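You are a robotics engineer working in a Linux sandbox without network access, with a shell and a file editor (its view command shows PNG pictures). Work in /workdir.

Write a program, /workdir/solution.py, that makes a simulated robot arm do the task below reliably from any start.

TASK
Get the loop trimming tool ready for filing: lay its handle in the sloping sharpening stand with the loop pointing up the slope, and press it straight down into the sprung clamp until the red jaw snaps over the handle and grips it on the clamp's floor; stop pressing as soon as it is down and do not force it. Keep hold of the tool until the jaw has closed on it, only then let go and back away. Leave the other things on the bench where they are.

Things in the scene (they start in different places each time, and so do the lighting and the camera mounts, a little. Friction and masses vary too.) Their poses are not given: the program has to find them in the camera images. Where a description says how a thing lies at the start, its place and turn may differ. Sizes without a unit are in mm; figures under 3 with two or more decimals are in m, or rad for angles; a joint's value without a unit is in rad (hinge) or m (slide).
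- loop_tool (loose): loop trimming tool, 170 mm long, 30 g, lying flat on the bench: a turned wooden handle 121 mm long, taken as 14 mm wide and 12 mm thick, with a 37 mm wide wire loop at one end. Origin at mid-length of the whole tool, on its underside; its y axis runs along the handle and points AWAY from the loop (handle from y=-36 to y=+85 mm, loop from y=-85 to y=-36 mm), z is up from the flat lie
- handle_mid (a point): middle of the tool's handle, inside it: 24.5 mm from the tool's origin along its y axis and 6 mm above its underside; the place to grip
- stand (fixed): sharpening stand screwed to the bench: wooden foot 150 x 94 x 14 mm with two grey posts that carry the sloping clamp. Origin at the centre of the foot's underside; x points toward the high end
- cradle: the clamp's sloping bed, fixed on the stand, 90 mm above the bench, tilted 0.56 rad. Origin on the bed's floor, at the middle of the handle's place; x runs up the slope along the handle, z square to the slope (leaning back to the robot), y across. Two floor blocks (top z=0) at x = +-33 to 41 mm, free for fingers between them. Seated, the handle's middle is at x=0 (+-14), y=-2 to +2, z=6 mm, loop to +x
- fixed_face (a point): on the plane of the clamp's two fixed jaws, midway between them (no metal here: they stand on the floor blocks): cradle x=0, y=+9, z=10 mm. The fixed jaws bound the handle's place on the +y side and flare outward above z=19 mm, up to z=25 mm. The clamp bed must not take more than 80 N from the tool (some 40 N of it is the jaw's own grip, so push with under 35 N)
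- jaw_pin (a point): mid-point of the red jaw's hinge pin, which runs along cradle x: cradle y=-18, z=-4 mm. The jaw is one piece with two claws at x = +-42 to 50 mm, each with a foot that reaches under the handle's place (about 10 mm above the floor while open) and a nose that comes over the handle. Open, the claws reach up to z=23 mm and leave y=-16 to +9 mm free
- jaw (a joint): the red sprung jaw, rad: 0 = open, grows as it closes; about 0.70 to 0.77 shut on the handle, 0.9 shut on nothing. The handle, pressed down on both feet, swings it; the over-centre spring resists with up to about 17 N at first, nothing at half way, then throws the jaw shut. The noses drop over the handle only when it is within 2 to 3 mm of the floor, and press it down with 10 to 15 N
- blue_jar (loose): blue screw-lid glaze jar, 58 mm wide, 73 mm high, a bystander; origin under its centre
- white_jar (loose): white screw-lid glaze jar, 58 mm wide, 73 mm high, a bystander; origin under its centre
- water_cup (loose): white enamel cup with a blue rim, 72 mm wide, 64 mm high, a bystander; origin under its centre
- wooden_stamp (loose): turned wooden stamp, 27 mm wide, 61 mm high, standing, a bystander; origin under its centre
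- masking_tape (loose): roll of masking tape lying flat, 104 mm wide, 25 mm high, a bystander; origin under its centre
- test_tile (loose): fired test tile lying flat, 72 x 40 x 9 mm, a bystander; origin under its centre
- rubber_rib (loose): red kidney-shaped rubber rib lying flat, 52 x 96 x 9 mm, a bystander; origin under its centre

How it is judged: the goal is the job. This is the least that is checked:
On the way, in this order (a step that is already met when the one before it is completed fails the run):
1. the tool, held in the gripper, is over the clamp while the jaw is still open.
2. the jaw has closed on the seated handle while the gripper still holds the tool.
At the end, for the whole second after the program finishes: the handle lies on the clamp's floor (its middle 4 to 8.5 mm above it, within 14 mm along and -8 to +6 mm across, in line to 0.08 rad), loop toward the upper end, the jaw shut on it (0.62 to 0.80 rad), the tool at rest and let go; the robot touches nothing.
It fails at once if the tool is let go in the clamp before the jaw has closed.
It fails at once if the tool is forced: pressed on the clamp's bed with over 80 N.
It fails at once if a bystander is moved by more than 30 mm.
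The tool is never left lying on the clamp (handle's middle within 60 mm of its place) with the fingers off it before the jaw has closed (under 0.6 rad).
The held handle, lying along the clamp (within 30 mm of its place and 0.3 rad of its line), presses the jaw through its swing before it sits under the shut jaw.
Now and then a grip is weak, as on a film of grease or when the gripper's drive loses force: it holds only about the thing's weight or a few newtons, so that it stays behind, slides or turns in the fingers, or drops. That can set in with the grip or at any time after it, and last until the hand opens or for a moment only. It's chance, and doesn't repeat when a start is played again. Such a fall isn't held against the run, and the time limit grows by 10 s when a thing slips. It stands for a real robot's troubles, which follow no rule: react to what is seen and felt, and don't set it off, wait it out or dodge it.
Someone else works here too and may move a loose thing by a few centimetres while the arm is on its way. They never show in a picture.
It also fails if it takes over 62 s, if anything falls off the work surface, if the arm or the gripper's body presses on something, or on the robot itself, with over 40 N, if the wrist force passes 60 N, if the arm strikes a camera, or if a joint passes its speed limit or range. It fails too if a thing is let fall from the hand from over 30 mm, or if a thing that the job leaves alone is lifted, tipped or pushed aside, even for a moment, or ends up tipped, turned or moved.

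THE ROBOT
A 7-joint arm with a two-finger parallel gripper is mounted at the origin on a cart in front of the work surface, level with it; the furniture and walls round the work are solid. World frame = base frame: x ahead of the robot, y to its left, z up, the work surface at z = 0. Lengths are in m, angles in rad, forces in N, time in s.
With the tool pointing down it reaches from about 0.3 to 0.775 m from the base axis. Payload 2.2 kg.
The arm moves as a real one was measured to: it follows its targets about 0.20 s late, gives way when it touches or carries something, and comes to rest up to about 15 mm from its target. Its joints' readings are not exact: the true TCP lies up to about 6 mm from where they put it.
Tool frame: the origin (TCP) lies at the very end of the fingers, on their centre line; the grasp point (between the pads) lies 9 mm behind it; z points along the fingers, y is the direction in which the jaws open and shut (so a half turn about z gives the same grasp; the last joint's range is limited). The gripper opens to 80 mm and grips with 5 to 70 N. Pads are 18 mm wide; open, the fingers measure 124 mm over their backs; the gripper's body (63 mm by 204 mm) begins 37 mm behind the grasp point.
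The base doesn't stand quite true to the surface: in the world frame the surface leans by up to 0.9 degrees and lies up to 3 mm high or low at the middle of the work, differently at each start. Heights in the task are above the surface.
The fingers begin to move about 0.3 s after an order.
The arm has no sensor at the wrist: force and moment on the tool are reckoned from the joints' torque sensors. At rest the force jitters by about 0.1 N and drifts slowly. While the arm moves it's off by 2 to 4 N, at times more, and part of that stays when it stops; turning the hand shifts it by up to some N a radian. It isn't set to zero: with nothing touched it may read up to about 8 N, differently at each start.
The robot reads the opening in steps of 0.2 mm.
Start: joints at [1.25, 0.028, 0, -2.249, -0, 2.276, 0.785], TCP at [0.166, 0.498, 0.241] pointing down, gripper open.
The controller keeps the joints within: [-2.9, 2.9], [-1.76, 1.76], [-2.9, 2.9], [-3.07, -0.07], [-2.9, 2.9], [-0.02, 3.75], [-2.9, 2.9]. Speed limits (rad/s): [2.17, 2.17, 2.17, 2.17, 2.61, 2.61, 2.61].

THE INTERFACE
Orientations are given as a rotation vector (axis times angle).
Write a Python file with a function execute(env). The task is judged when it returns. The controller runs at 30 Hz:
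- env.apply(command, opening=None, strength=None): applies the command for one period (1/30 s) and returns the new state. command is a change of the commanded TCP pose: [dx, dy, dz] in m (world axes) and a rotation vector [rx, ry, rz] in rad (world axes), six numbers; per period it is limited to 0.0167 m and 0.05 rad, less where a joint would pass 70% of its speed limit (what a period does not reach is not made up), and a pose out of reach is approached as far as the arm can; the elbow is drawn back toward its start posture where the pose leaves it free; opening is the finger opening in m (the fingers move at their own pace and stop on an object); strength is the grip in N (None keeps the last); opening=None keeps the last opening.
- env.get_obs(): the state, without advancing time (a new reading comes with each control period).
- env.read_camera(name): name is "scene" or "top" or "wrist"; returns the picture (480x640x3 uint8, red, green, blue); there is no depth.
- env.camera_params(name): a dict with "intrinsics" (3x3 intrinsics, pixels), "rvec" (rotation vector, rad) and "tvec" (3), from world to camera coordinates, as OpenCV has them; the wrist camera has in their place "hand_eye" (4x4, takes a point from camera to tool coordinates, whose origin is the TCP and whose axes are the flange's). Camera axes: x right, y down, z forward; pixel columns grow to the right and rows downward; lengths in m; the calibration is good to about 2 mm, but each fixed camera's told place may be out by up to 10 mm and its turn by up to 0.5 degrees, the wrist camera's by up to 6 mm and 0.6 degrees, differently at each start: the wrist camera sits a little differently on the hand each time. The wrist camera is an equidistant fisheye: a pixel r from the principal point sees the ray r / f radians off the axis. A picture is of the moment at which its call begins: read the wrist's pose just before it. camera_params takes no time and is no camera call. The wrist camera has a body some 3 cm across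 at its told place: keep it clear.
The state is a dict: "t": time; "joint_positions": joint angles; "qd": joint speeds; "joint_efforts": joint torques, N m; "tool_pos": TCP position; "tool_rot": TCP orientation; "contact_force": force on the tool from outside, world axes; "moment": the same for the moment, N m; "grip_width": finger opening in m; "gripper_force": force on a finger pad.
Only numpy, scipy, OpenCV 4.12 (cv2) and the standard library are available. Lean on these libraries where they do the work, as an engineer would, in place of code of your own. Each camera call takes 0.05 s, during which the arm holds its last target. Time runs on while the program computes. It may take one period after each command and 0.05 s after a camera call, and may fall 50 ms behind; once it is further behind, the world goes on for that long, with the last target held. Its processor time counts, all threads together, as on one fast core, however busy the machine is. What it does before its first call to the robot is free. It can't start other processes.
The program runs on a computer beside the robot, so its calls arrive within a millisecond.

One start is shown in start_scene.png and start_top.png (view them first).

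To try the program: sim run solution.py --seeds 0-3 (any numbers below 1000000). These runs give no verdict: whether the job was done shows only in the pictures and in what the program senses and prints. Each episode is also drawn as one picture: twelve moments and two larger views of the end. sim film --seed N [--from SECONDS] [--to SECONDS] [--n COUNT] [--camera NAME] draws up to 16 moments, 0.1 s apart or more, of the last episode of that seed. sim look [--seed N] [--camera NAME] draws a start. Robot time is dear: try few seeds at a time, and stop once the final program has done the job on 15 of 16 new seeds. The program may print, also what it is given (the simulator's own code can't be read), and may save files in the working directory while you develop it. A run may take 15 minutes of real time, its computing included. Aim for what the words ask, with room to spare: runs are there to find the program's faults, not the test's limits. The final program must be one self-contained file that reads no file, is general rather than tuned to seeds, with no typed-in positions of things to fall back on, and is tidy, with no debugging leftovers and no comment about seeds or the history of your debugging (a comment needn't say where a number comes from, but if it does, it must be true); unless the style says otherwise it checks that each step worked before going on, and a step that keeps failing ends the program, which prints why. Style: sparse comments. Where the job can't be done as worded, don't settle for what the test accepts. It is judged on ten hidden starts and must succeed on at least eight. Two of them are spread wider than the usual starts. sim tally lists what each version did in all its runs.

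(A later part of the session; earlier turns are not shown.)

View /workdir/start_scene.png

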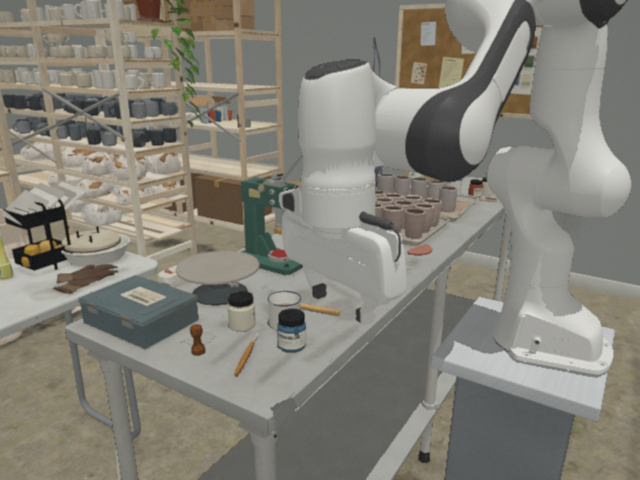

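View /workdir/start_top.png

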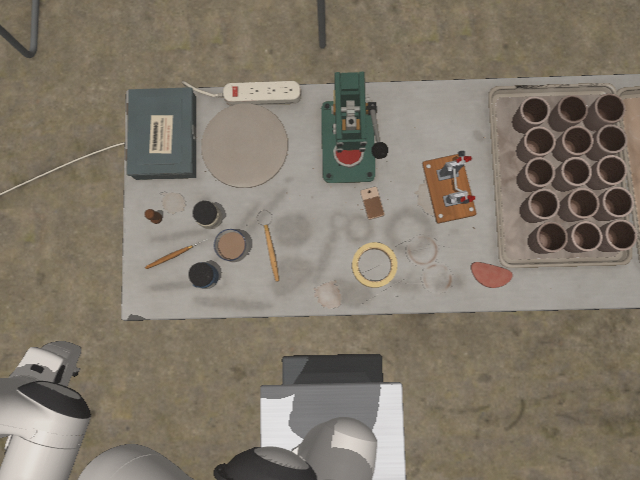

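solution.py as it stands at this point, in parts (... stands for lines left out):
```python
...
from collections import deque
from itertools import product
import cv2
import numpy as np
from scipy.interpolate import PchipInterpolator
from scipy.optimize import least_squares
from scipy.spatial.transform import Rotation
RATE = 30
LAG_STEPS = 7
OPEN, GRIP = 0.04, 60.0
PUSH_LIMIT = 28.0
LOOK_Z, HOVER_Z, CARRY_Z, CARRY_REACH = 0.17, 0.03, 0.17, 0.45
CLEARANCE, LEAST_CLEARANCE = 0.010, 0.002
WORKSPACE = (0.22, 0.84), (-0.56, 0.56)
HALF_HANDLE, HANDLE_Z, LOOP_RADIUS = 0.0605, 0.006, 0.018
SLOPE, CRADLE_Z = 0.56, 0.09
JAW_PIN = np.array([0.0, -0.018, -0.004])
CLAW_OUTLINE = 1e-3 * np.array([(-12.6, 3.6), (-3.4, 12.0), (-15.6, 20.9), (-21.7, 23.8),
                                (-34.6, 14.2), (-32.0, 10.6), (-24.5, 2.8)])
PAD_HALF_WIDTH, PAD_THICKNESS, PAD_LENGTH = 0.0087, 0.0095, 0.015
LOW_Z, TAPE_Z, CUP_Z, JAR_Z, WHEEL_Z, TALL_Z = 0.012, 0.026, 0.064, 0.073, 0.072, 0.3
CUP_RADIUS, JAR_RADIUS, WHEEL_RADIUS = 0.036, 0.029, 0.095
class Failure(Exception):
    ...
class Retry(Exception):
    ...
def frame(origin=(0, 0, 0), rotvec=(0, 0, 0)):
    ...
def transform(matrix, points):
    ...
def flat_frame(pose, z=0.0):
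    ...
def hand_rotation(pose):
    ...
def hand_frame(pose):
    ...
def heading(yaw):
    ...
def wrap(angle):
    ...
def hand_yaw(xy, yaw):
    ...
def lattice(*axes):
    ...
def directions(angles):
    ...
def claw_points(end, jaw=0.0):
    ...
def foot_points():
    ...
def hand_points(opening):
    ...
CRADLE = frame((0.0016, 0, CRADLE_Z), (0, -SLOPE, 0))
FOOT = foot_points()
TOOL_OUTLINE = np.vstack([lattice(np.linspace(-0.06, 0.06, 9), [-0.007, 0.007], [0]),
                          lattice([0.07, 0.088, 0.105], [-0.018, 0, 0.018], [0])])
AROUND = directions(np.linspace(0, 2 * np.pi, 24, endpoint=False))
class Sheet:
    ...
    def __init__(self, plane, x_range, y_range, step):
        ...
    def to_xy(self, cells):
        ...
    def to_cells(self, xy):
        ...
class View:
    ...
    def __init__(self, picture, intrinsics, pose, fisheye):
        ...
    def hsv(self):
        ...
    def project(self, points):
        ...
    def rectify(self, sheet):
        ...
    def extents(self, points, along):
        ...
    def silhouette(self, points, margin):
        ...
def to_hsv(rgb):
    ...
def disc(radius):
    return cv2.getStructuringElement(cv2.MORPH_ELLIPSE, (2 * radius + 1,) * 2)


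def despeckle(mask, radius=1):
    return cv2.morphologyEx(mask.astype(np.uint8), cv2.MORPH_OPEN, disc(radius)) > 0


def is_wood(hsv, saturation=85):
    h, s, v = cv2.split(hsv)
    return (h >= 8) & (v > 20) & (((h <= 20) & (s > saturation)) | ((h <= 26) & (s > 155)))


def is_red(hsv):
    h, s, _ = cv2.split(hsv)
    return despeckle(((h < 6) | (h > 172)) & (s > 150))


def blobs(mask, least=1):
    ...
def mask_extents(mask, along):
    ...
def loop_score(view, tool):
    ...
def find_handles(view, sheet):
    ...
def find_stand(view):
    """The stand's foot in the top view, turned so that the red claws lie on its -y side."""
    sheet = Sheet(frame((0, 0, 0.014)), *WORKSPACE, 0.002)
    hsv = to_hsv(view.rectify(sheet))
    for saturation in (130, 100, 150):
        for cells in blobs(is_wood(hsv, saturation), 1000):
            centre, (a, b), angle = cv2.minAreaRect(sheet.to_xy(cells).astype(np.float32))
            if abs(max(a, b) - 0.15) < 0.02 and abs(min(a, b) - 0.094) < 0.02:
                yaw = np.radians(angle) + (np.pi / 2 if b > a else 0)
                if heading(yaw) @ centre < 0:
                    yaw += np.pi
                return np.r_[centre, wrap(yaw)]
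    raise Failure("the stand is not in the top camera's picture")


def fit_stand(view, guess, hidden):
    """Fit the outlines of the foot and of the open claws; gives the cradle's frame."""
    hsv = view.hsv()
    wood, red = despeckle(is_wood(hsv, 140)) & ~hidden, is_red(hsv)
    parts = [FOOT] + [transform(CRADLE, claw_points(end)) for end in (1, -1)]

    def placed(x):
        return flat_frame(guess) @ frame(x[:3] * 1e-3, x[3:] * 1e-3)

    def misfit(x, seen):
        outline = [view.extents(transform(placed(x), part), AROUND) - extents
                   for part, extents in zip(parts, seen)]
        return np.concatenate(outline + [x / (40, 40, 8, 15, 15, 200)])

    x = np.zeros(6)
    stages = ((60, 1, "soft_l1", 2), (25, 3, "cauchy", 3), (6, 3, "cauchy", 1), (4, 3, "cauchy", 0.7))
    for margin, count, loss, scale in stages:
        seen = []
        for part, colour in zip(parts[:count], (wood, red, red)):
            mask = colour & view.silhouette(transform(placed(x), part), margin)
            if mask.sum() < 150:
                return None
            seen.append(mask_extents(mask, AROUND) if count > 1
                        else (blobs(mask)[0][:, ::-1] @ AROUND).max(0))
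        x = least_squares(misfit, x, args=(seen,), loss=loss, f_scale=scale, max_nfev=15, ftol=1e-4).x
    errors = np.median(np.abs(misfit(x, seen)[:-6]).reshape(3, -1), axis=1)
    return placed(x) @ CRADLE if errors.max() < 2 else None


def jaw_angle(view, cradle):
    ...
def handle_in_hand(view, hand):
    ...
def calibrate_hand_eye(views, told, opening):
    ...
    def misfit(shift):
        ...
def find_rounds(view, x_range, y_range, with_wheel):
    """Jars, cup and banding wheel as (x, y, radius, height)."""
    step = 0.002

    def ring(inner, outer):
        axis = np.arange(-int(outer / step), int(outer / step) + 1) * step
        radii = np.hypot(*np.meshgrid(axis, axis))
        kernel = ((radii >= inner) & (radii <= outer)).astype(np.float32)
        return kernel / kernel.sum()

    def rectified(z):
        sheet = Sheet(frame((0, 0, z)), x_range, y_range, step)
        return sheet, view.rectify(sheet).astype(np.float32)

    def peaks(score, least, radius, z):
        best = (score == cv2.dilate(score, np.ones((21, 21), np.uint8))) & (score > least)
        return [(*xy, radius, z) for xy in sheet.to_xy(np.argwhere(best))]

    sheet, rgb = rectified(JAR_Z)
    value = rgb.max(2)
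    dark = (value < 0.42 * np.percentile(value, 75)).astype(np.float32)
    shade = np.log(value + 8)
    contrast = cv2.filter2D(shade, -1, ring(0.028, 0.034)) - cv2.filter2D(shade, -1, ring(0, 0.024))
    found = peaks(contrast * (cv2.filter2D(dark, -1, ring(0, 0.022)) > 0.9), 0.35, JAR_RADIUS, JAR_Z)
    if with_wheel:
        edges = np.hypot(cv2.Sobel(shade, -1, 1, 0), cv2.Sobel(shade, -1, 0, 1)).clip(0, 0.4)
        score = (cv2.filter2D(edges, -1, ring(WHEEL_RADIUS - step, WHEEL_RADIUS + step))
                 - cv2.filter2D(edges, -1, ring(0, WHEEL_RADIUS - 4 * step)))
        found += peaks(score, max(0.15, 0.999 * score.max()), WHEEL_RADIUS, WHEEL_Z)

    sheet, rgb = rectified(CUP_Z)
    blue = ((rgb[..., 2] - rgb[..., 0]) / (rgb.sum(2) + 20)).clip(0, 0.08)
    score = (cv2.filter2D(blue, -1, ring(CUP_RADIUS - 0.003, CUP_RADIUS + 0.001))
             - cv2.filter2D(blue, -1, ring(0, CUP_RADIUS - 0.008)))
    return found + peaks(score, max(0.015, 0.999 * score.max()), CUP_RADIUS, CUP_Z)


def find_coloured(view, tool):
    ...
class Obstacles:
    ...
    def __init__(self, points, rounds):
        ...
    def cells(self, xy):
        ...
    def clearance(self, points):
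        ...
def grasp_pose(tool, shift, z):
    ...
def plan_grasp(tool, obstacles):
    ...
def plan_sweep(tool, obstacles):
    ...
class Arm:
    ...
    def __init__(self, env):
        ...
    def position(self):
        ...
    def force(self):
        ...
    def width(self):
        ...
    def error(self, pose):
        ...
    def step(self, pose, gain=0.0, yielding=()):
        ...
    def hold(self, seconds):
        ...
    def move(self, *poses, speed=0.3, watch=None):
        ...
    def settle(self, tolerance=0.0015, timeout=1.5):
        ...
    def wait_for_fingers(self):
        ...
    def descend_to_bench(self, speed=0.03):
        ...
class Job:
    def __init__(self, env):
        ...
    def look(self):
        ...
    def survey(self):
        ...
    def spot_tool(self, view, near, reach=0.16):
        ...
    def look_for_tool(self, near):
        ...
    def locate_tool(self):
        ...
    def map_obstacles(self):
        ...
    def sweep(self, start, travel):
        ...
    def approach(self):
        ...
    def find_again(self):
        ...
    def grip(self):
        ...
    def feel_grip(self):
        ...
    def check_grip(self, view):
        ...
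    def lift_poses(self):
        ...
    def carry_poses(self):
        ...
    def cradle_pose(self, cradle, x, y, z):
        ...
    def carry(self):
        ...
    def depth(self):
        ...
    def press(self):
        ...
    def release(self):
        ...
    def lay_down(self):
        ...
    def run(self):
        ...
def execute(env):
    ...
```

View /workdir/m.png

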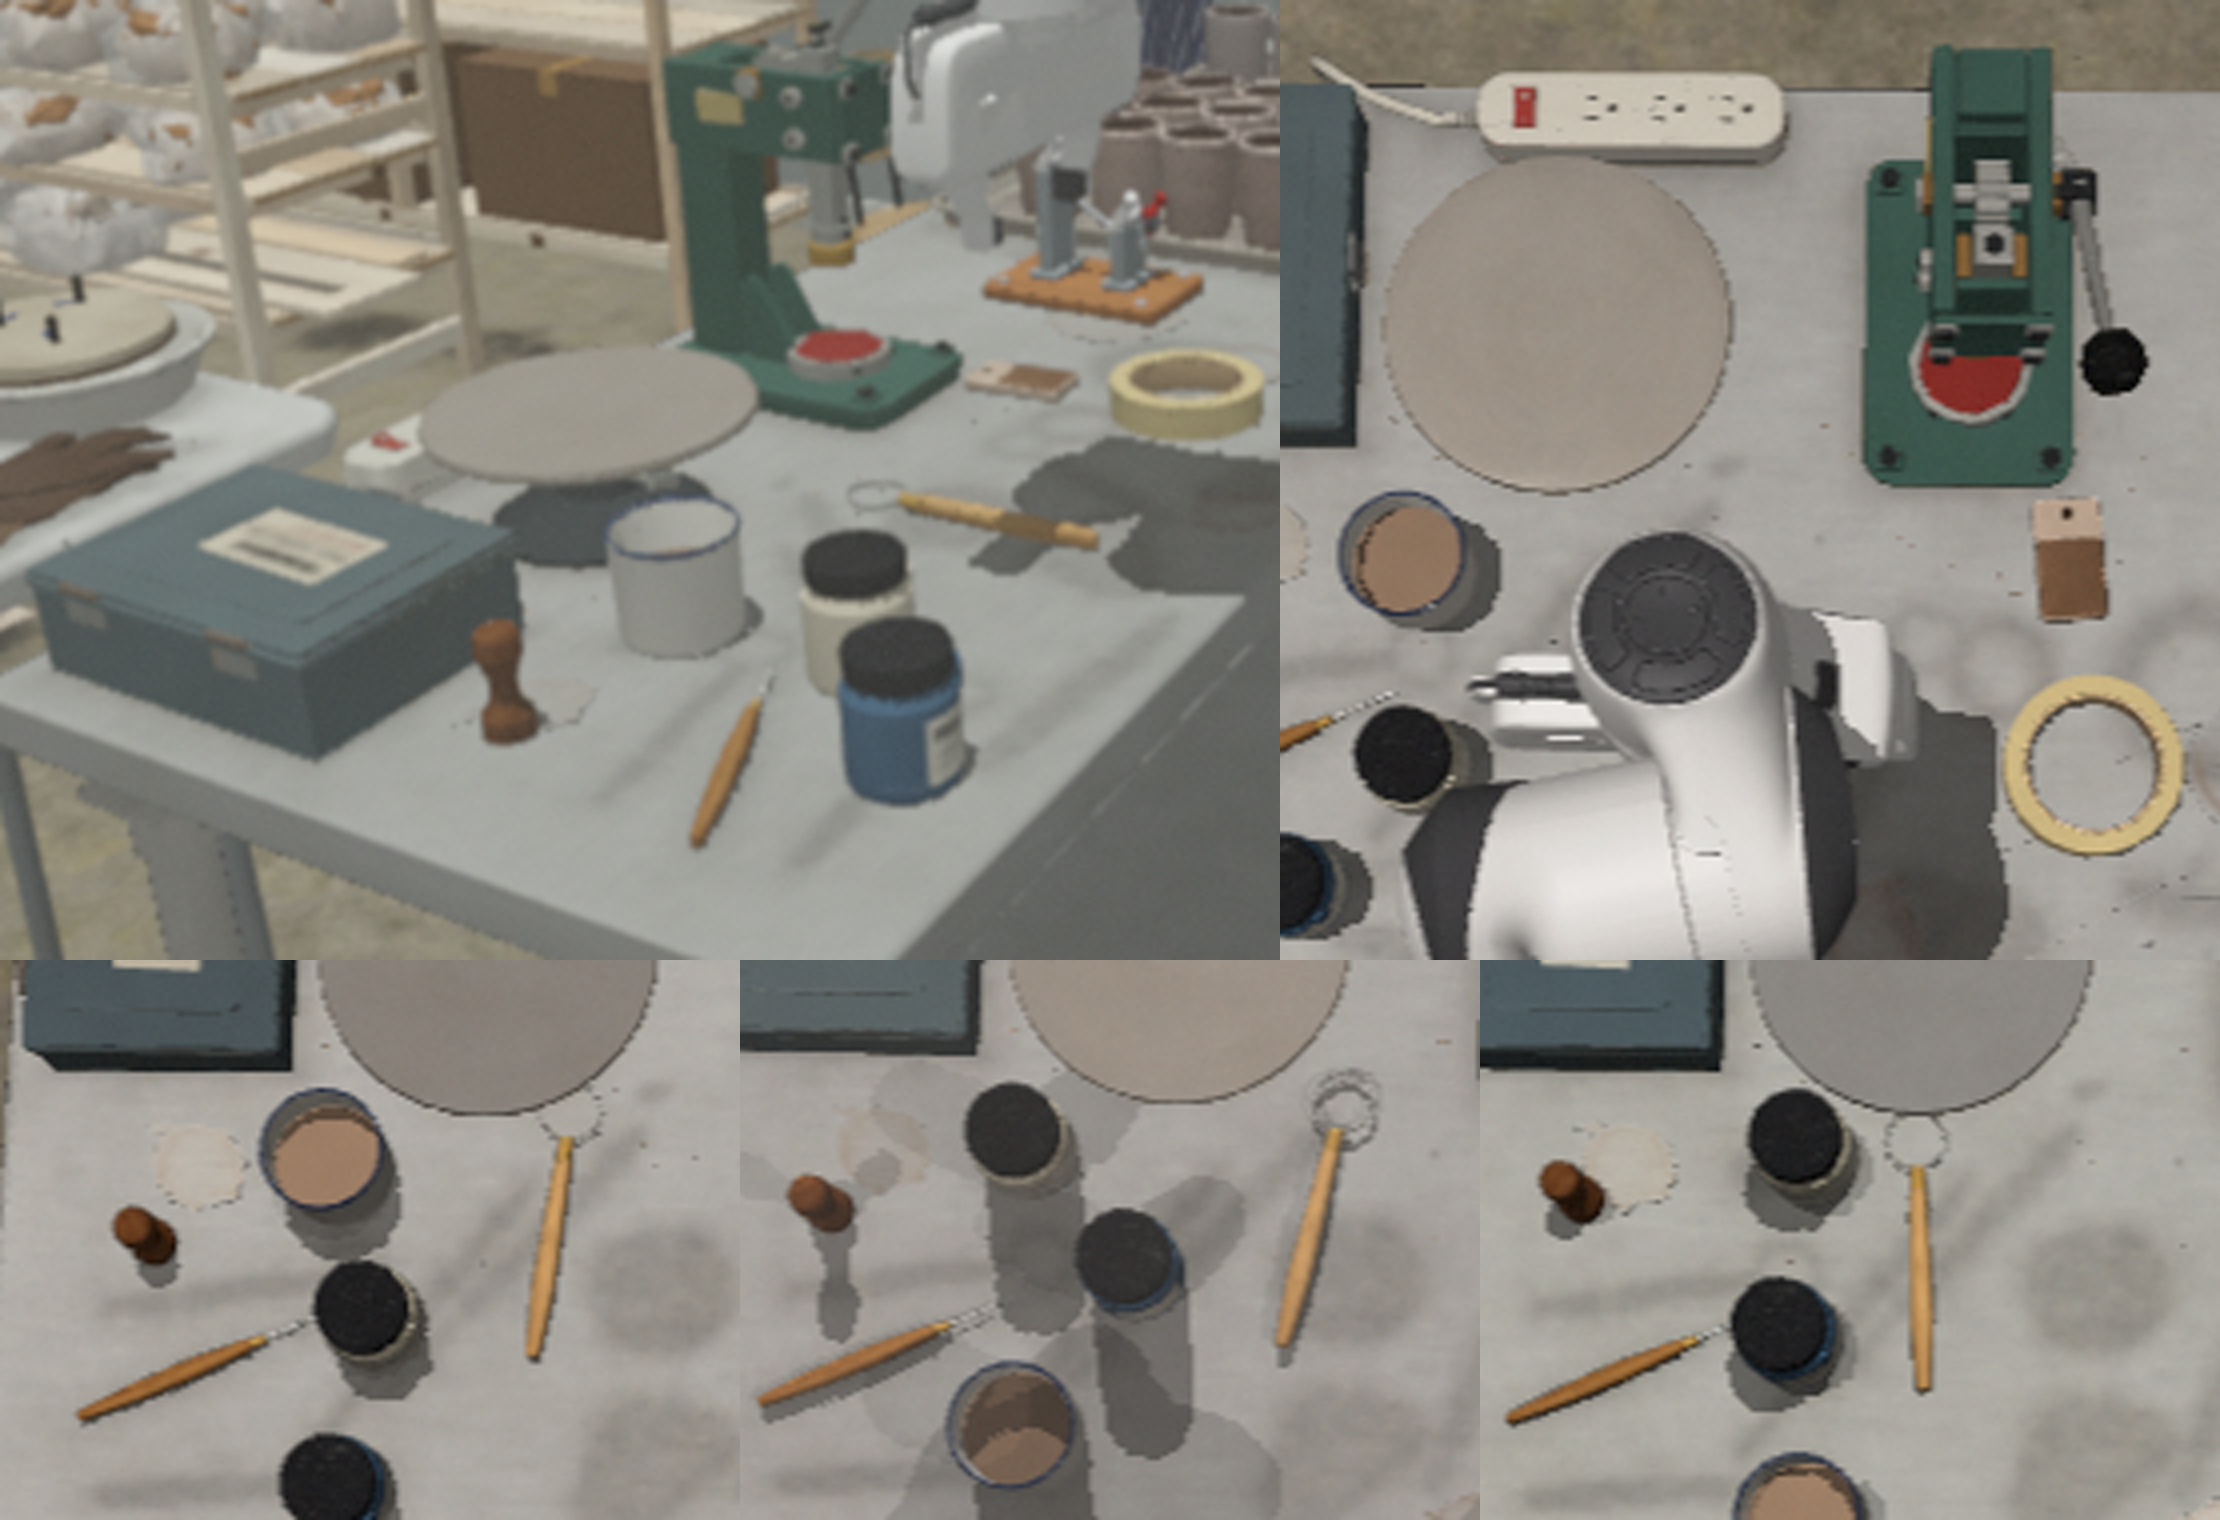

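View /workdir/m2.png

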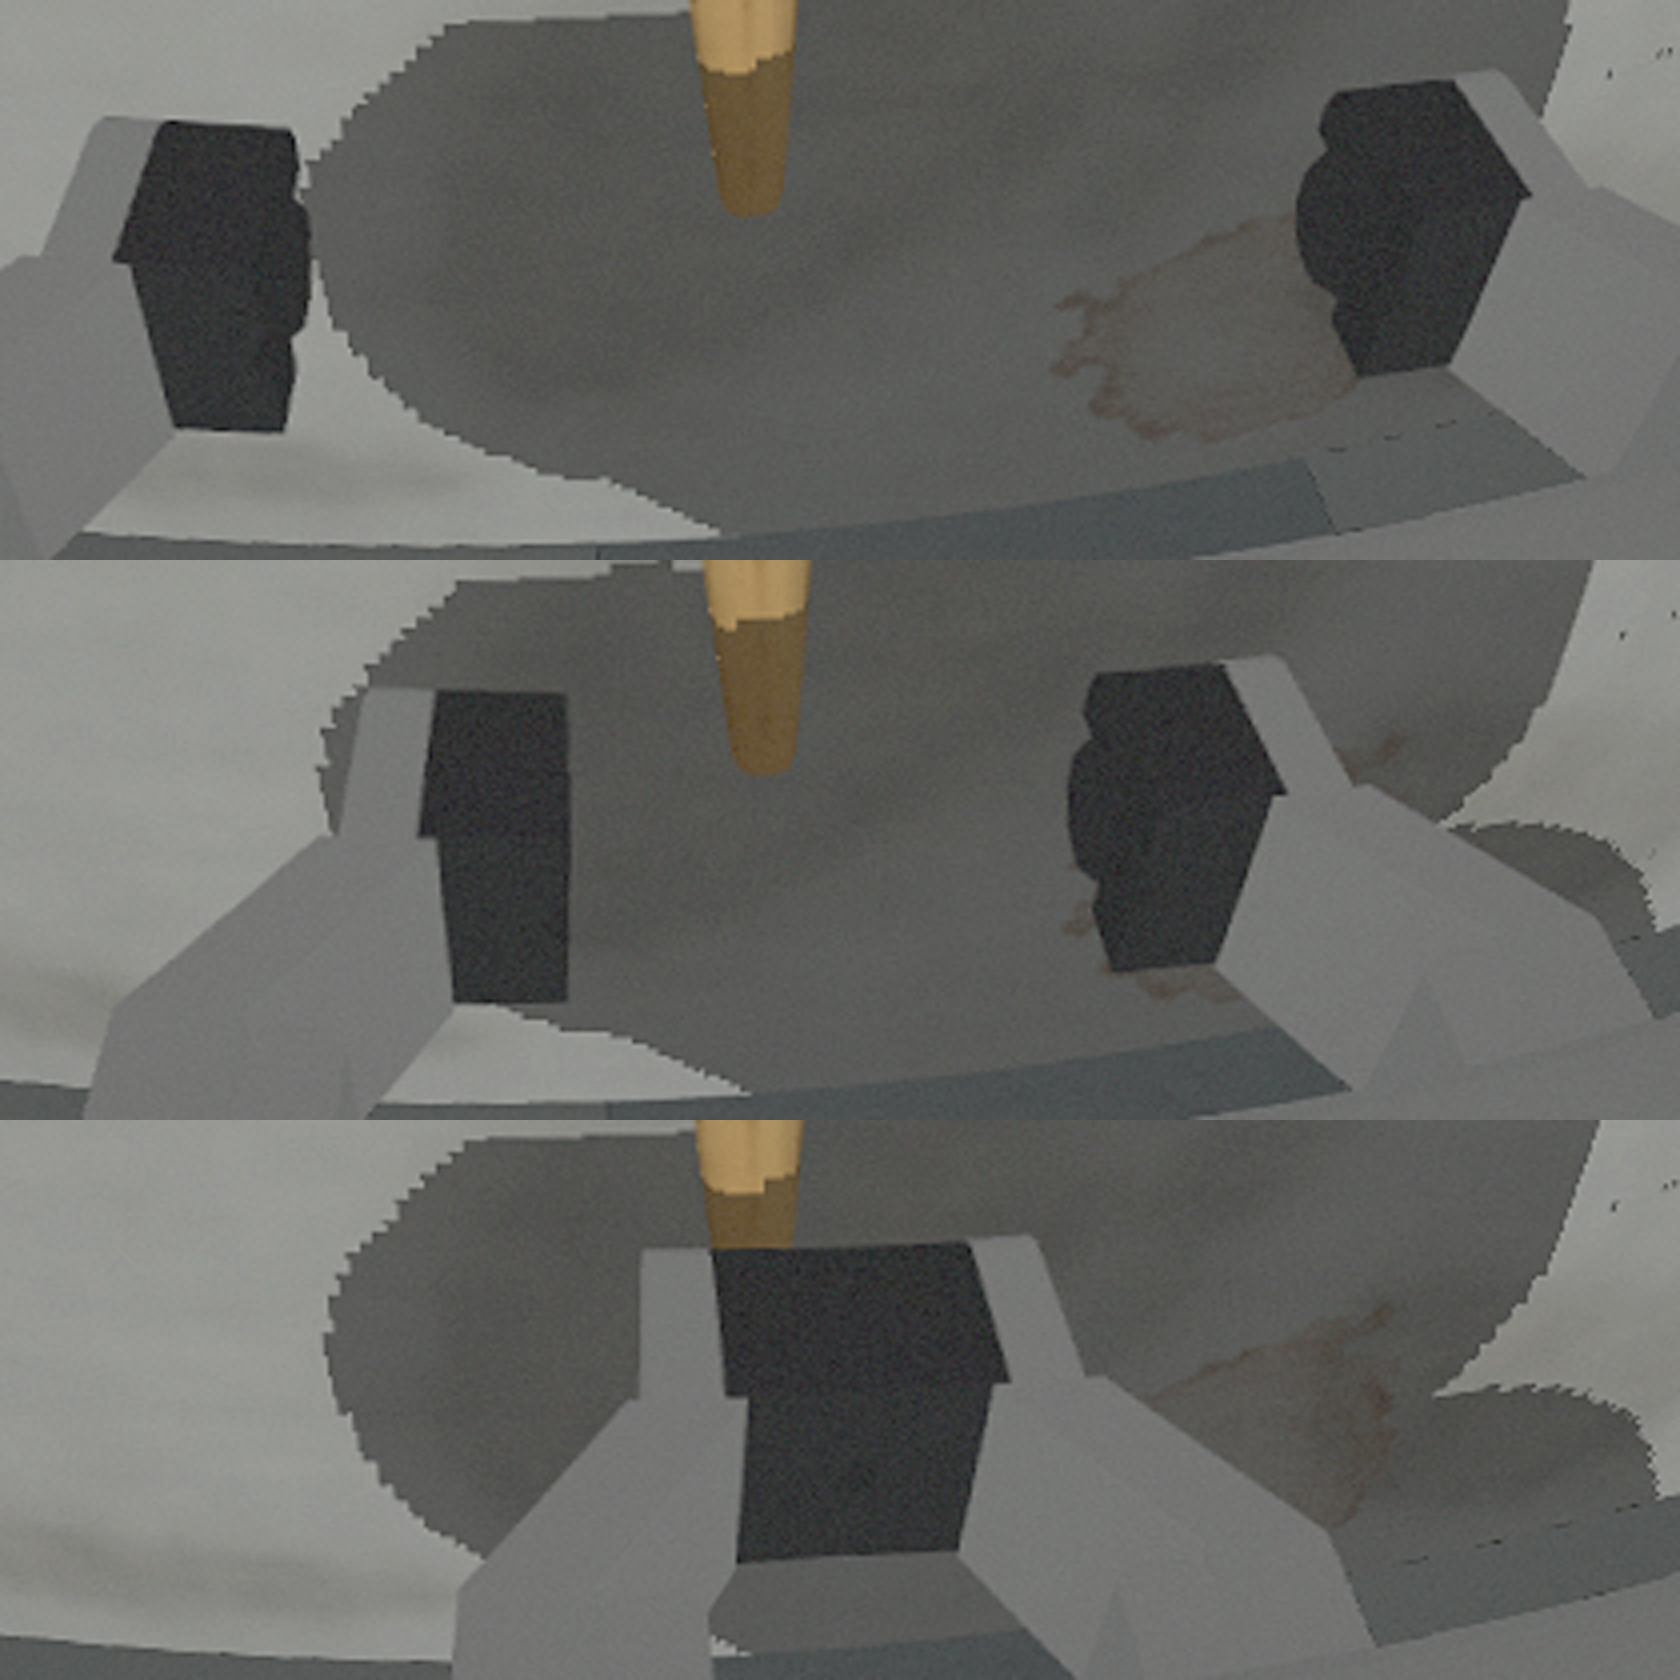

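```bash
cd /workdir; cat > dev/t2.py <<'E'
import sys;sys.path.insert(0,'/workdir')
from solution import *
out=[]
for i in (11,20,23,25,17,0):
    v=View(cv2.imread(f'd/top/{i}.png')[...,::-1].copy(),np.eye(3),np.eye(4),False);h=to_hsv(v.rgb)[130:320,200:530]
    out.append(cv2.resize(np.hstack([v.rgb[130:320,200:530,::-1],cv2.applyColorMap(h[...,1],cv2.COLORMAP_TURBO),cv2.applyColorMap(((h[...,0].astype(int)+10)%180*5).clip(0,255).astype('uint8'),cv2.COLORMAP_TURBO)]),None,fx=1.7,fy=1.7))
    m=(h[...,1]>60)&(h[...,0]<30);m[:,:200]=0
    print(i,np.percentile(h[m][:,0],[10,25,50,75]),np.percentile(h[m][:,1],[10,25,50,75,90]))
cv2.imwrite('m.png',np.vstack(out))
E
python3 dev/t2.py; for s in 20 25 11 23; do sim look --seed $s --camera wrist; done
```

View /workdir/m.png

```text
11 [ 4.  5. 13. 14.] [101. 111. 151. 153. 155.]
20 [ 4.  5. 11. 12.] [ 68.  83. 101. 117. 125.]
23 [ 4.  6. 13. 14.] [ 70.  83. 114. 152. 154.]
25 [ 4.  5. 12. 13.] [ 96. 103. 121. 132. 135.]
17 [ 4.  5. 12. 13.] [ 86. 103. 117. 135. 138.]
0 [ 5.  5. 13. 13.] [ 95. 109. 146. 148. 150.]
picture: /workdir/pics/look_36.png
picture: /workdir/pics/look_37.png
picture: /workdir/pics/look_38.png
picture: /workdir/pics/look_39.png
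```

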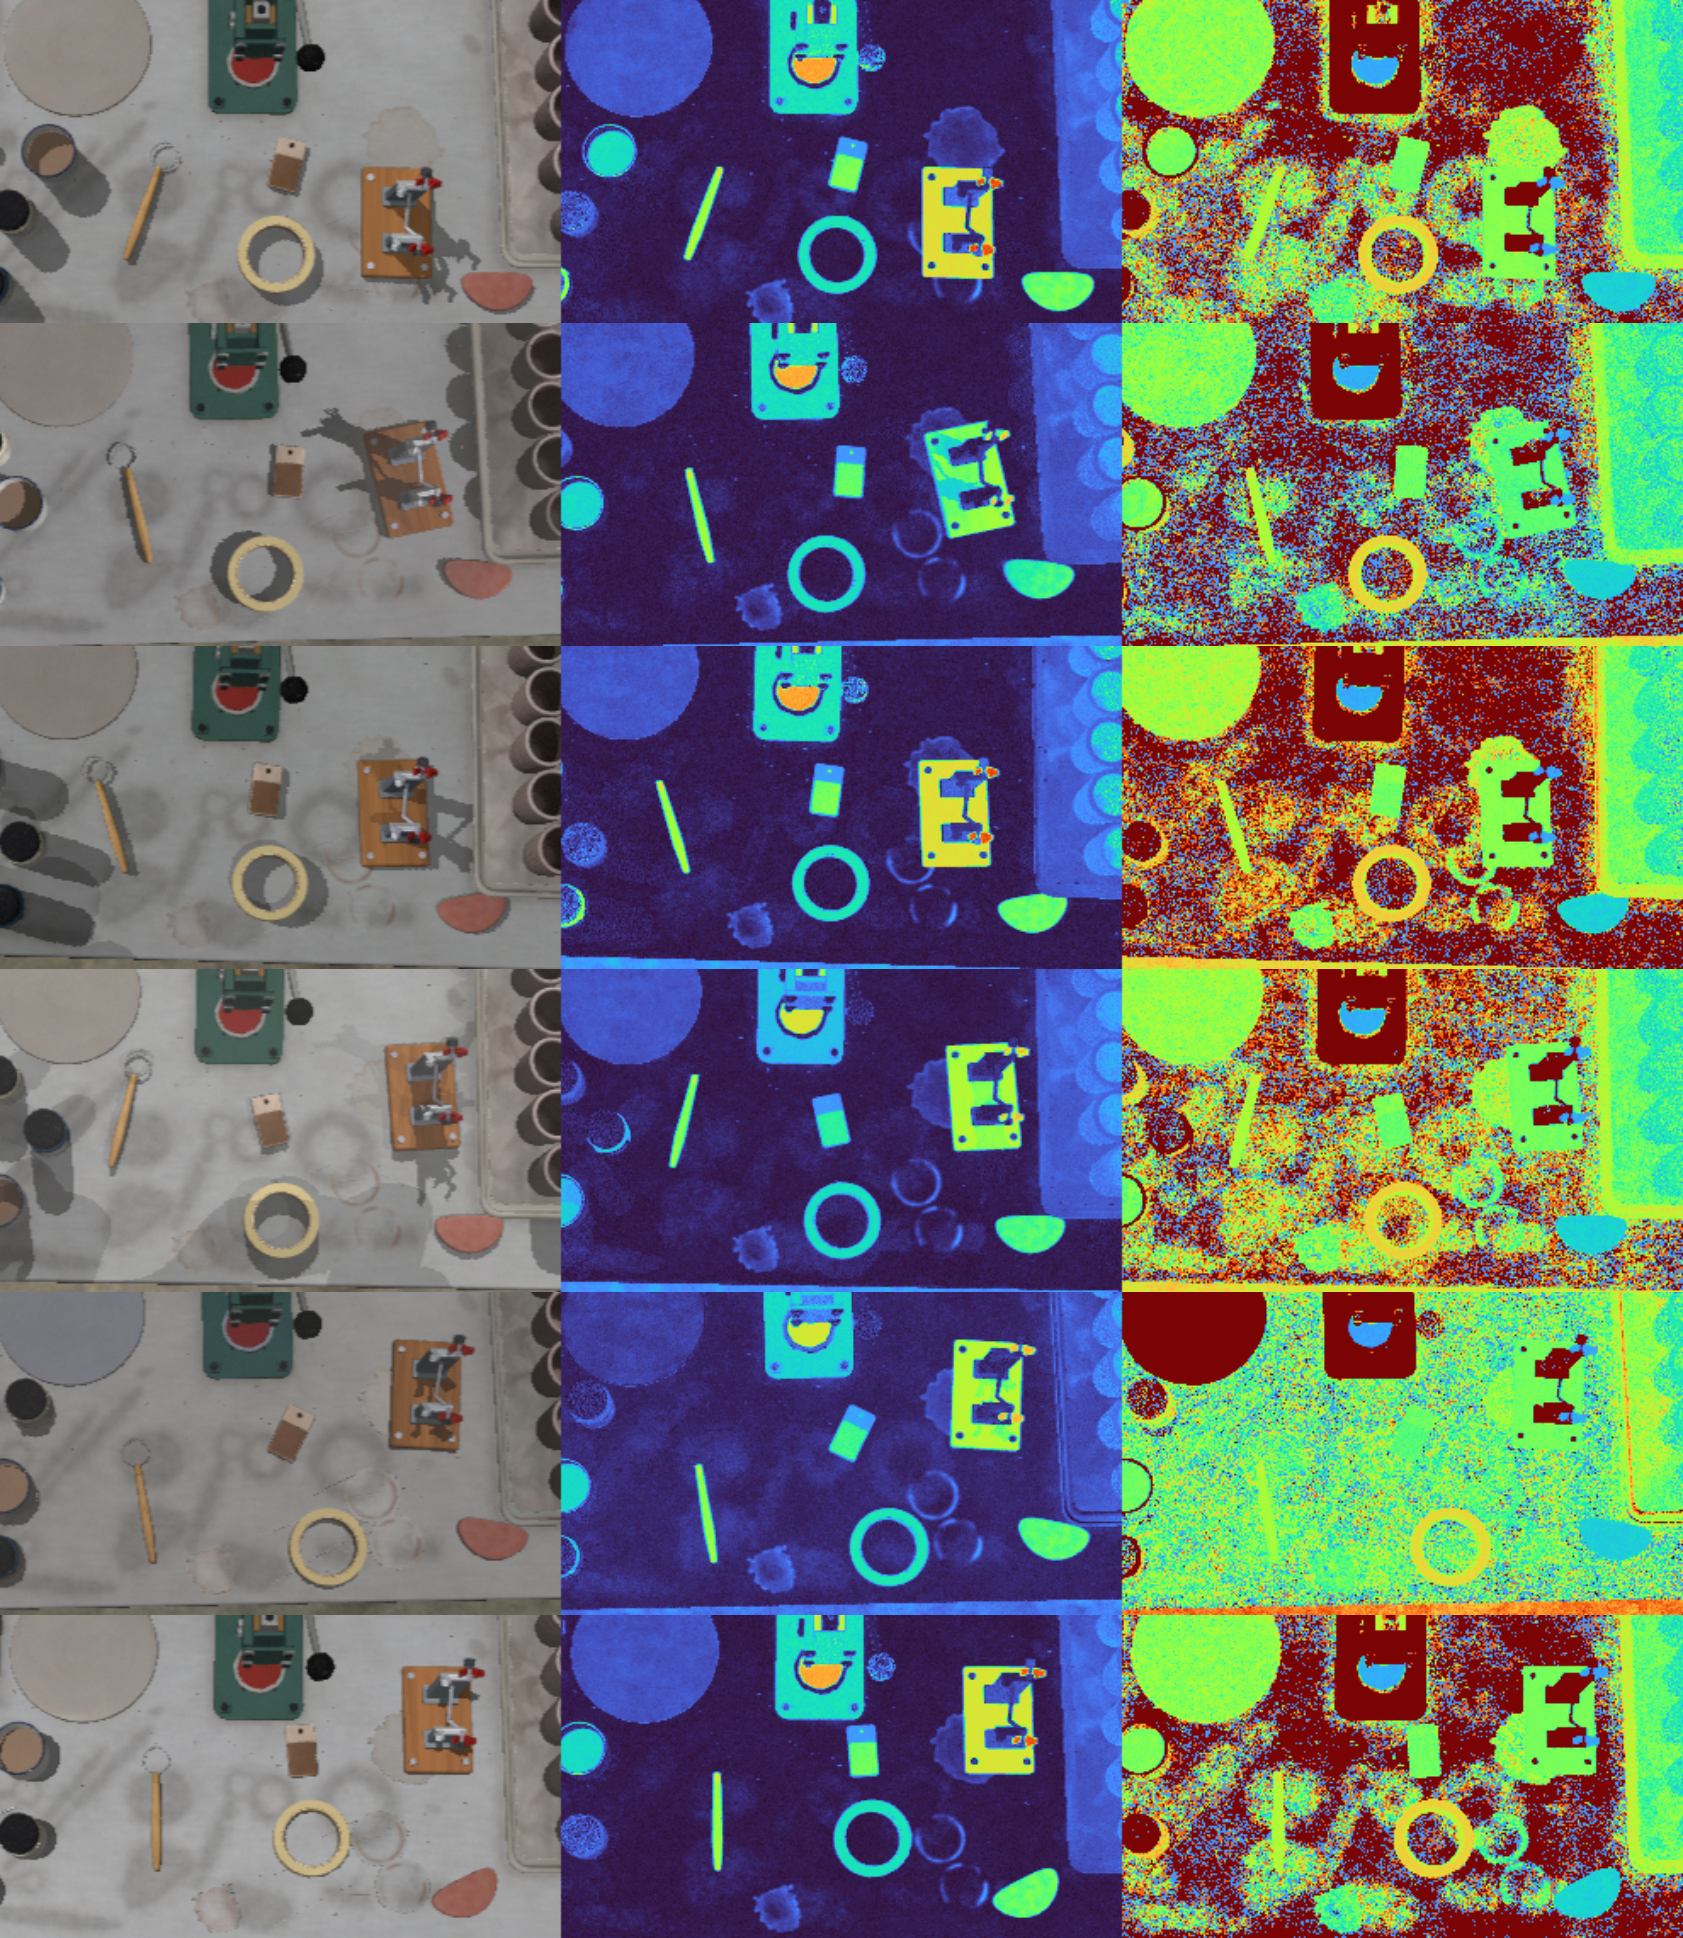

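```bash
cd /workdir; sed -i 's/for saturation in (130, 100, 150)/for saturation in (95, 70, 125, 55)/; s/is_wood(hsv, 140)/is_wood(hsv)/; s/(h > 172)) & (s > 150)/(h > 172)) \& (s > 110)/; s/value < 0.42 \*/value < 0.5 */; s/def is_wood(hsv, saturation=85)/def is_wood(hsv, saturation=80)/' solution.py; python3 dev/t1.py | tail -n +21
```

View /workdir/m.png

View /workdir/m2.png

```text
20 [ 0.543 -0.26   0.211] [0.494 0.109 0.243] [0.151 0.06  0.026 0.014] 15 [0.045 0.   ] None 0.19 0.0
21 [ 0.516 -0.223  0.069] [0.451 0.051 0.043] [0.238 0.017 0.007 0.007] 15 [0.018 0.   ] None 0.19 0.0
22 [ 0.503 -0.219  0.   ] [ 0.492  0.013 -0.181] [ 0.216  0.002 -0.    -0.022] 19 [ 0.01  -0.008] None 0.18 0.0
23 [ 0.527 -0.239  0.   ] [0.511 0.146 0.304] [ 0.064  0.043  0.01  -0.04 ] 14 [0. 0.] (np.float64(0.015949455639973846), array([0.504, 0.17 , 0.004, 1.875, 0.15 ]), array([ 0.024, -0.075])) 0.18 0.04
24 [ 0.571 -0.226  0.073] [ 0.463  0.072 -0.398] [ 0.211  0.009  0.006 -0.014] 22 [0.046 0.   ] None 0.19 0.0
25 [ 0.583 -0.28   0.05 ] [ 0.551  0.131 -0.233] [ 0.17   0.016 -0.012 -0.047] 14 [0. 0.] (np.float64(0.010787599720060825), array([0.522, 0.159, 0.006, 1.338, 0.4  ]), array([-0.012, -0.053])) 0.18 0.01
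26 [ 0.524 -0.246 -0.245] [0.453 0.128 0.217] [0.221 0.07  0.015 0.013] 15 [0.038 0.   ] None 0.18 0.0
27 [ 0.583 -0.197 -0.124] [ 0.553  0.204 -0.133] [0.061 0.013 0.01  0.006] 15 [0.005 0.   ] None 0.18 0.0
28 [ 0.55  -0.251  0.115] [0.527 0.036 0.048] [ 0.212  0.026  0.012 -0.019] 15 [ 0.016 -0.008] None 0.18 0.0
29 [ 0.485 -0.286 -0.142] [ 0.457  0.089 -0.141] [0.239 0.029 0.024 0.011] 14 [0.024 0.   ] None 0.19 0.0
30 [ 0.501 -0.207  0.045] [ 0.477  0.099 -0.221] [0.253 0.046 0.025 0.007] 14 [ 0.013 -0.008] None 0.17 0.0
31 [ 0.498 -0.225 -0.139] [0.527 0.206 0.046] [ 0.262  0.014  0.014 -0.029] 16 [0. 0.] None 0.17 0.0
[ 3.689 -2.753  3.359]
[(np.float64(0.32), np.float64(-0.06200000000000001), 0.029, 0.073), (np.float64(0.388), np.float64(0.298), 0.029, 0.073), (np.float64(0.448), np.float64(0.256), 0.029, 0.073), (np.float64(0.56), np.float64(0.274), 0.036, 0.064)]
[(np.float64(0.2301234774426653), array([0.477, 0.085, 0.06 ])), (np.float64(0.024346319954662743), array([ 0.477,  0.085, -3.082]))]
(array([ 619.865, -306.032,   87.597]), array([ 0.042, -0.546, -0.015]), np.float64(-0.05)) 0.056586265563964844
(array([ 620.311, -305.298,   88.717]), array([ 0.044, -0.551, -0.017]), np.float64(-0.05)) 0.05512666702270508
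(array([ 620.638, -304.86 ,   89.192]), array([ 0.043, -0.554, -0.018]), np.float64(-0.024999999999999994)) 0.061206817626953125
None 0.08047819137573242
(array([ 623.944, -303.269,   91.774]), array([ 0.039, -0.558, -0.017]), np.float64(-0.1)) 0.06071734428405762
None 0.016285419464111328
```

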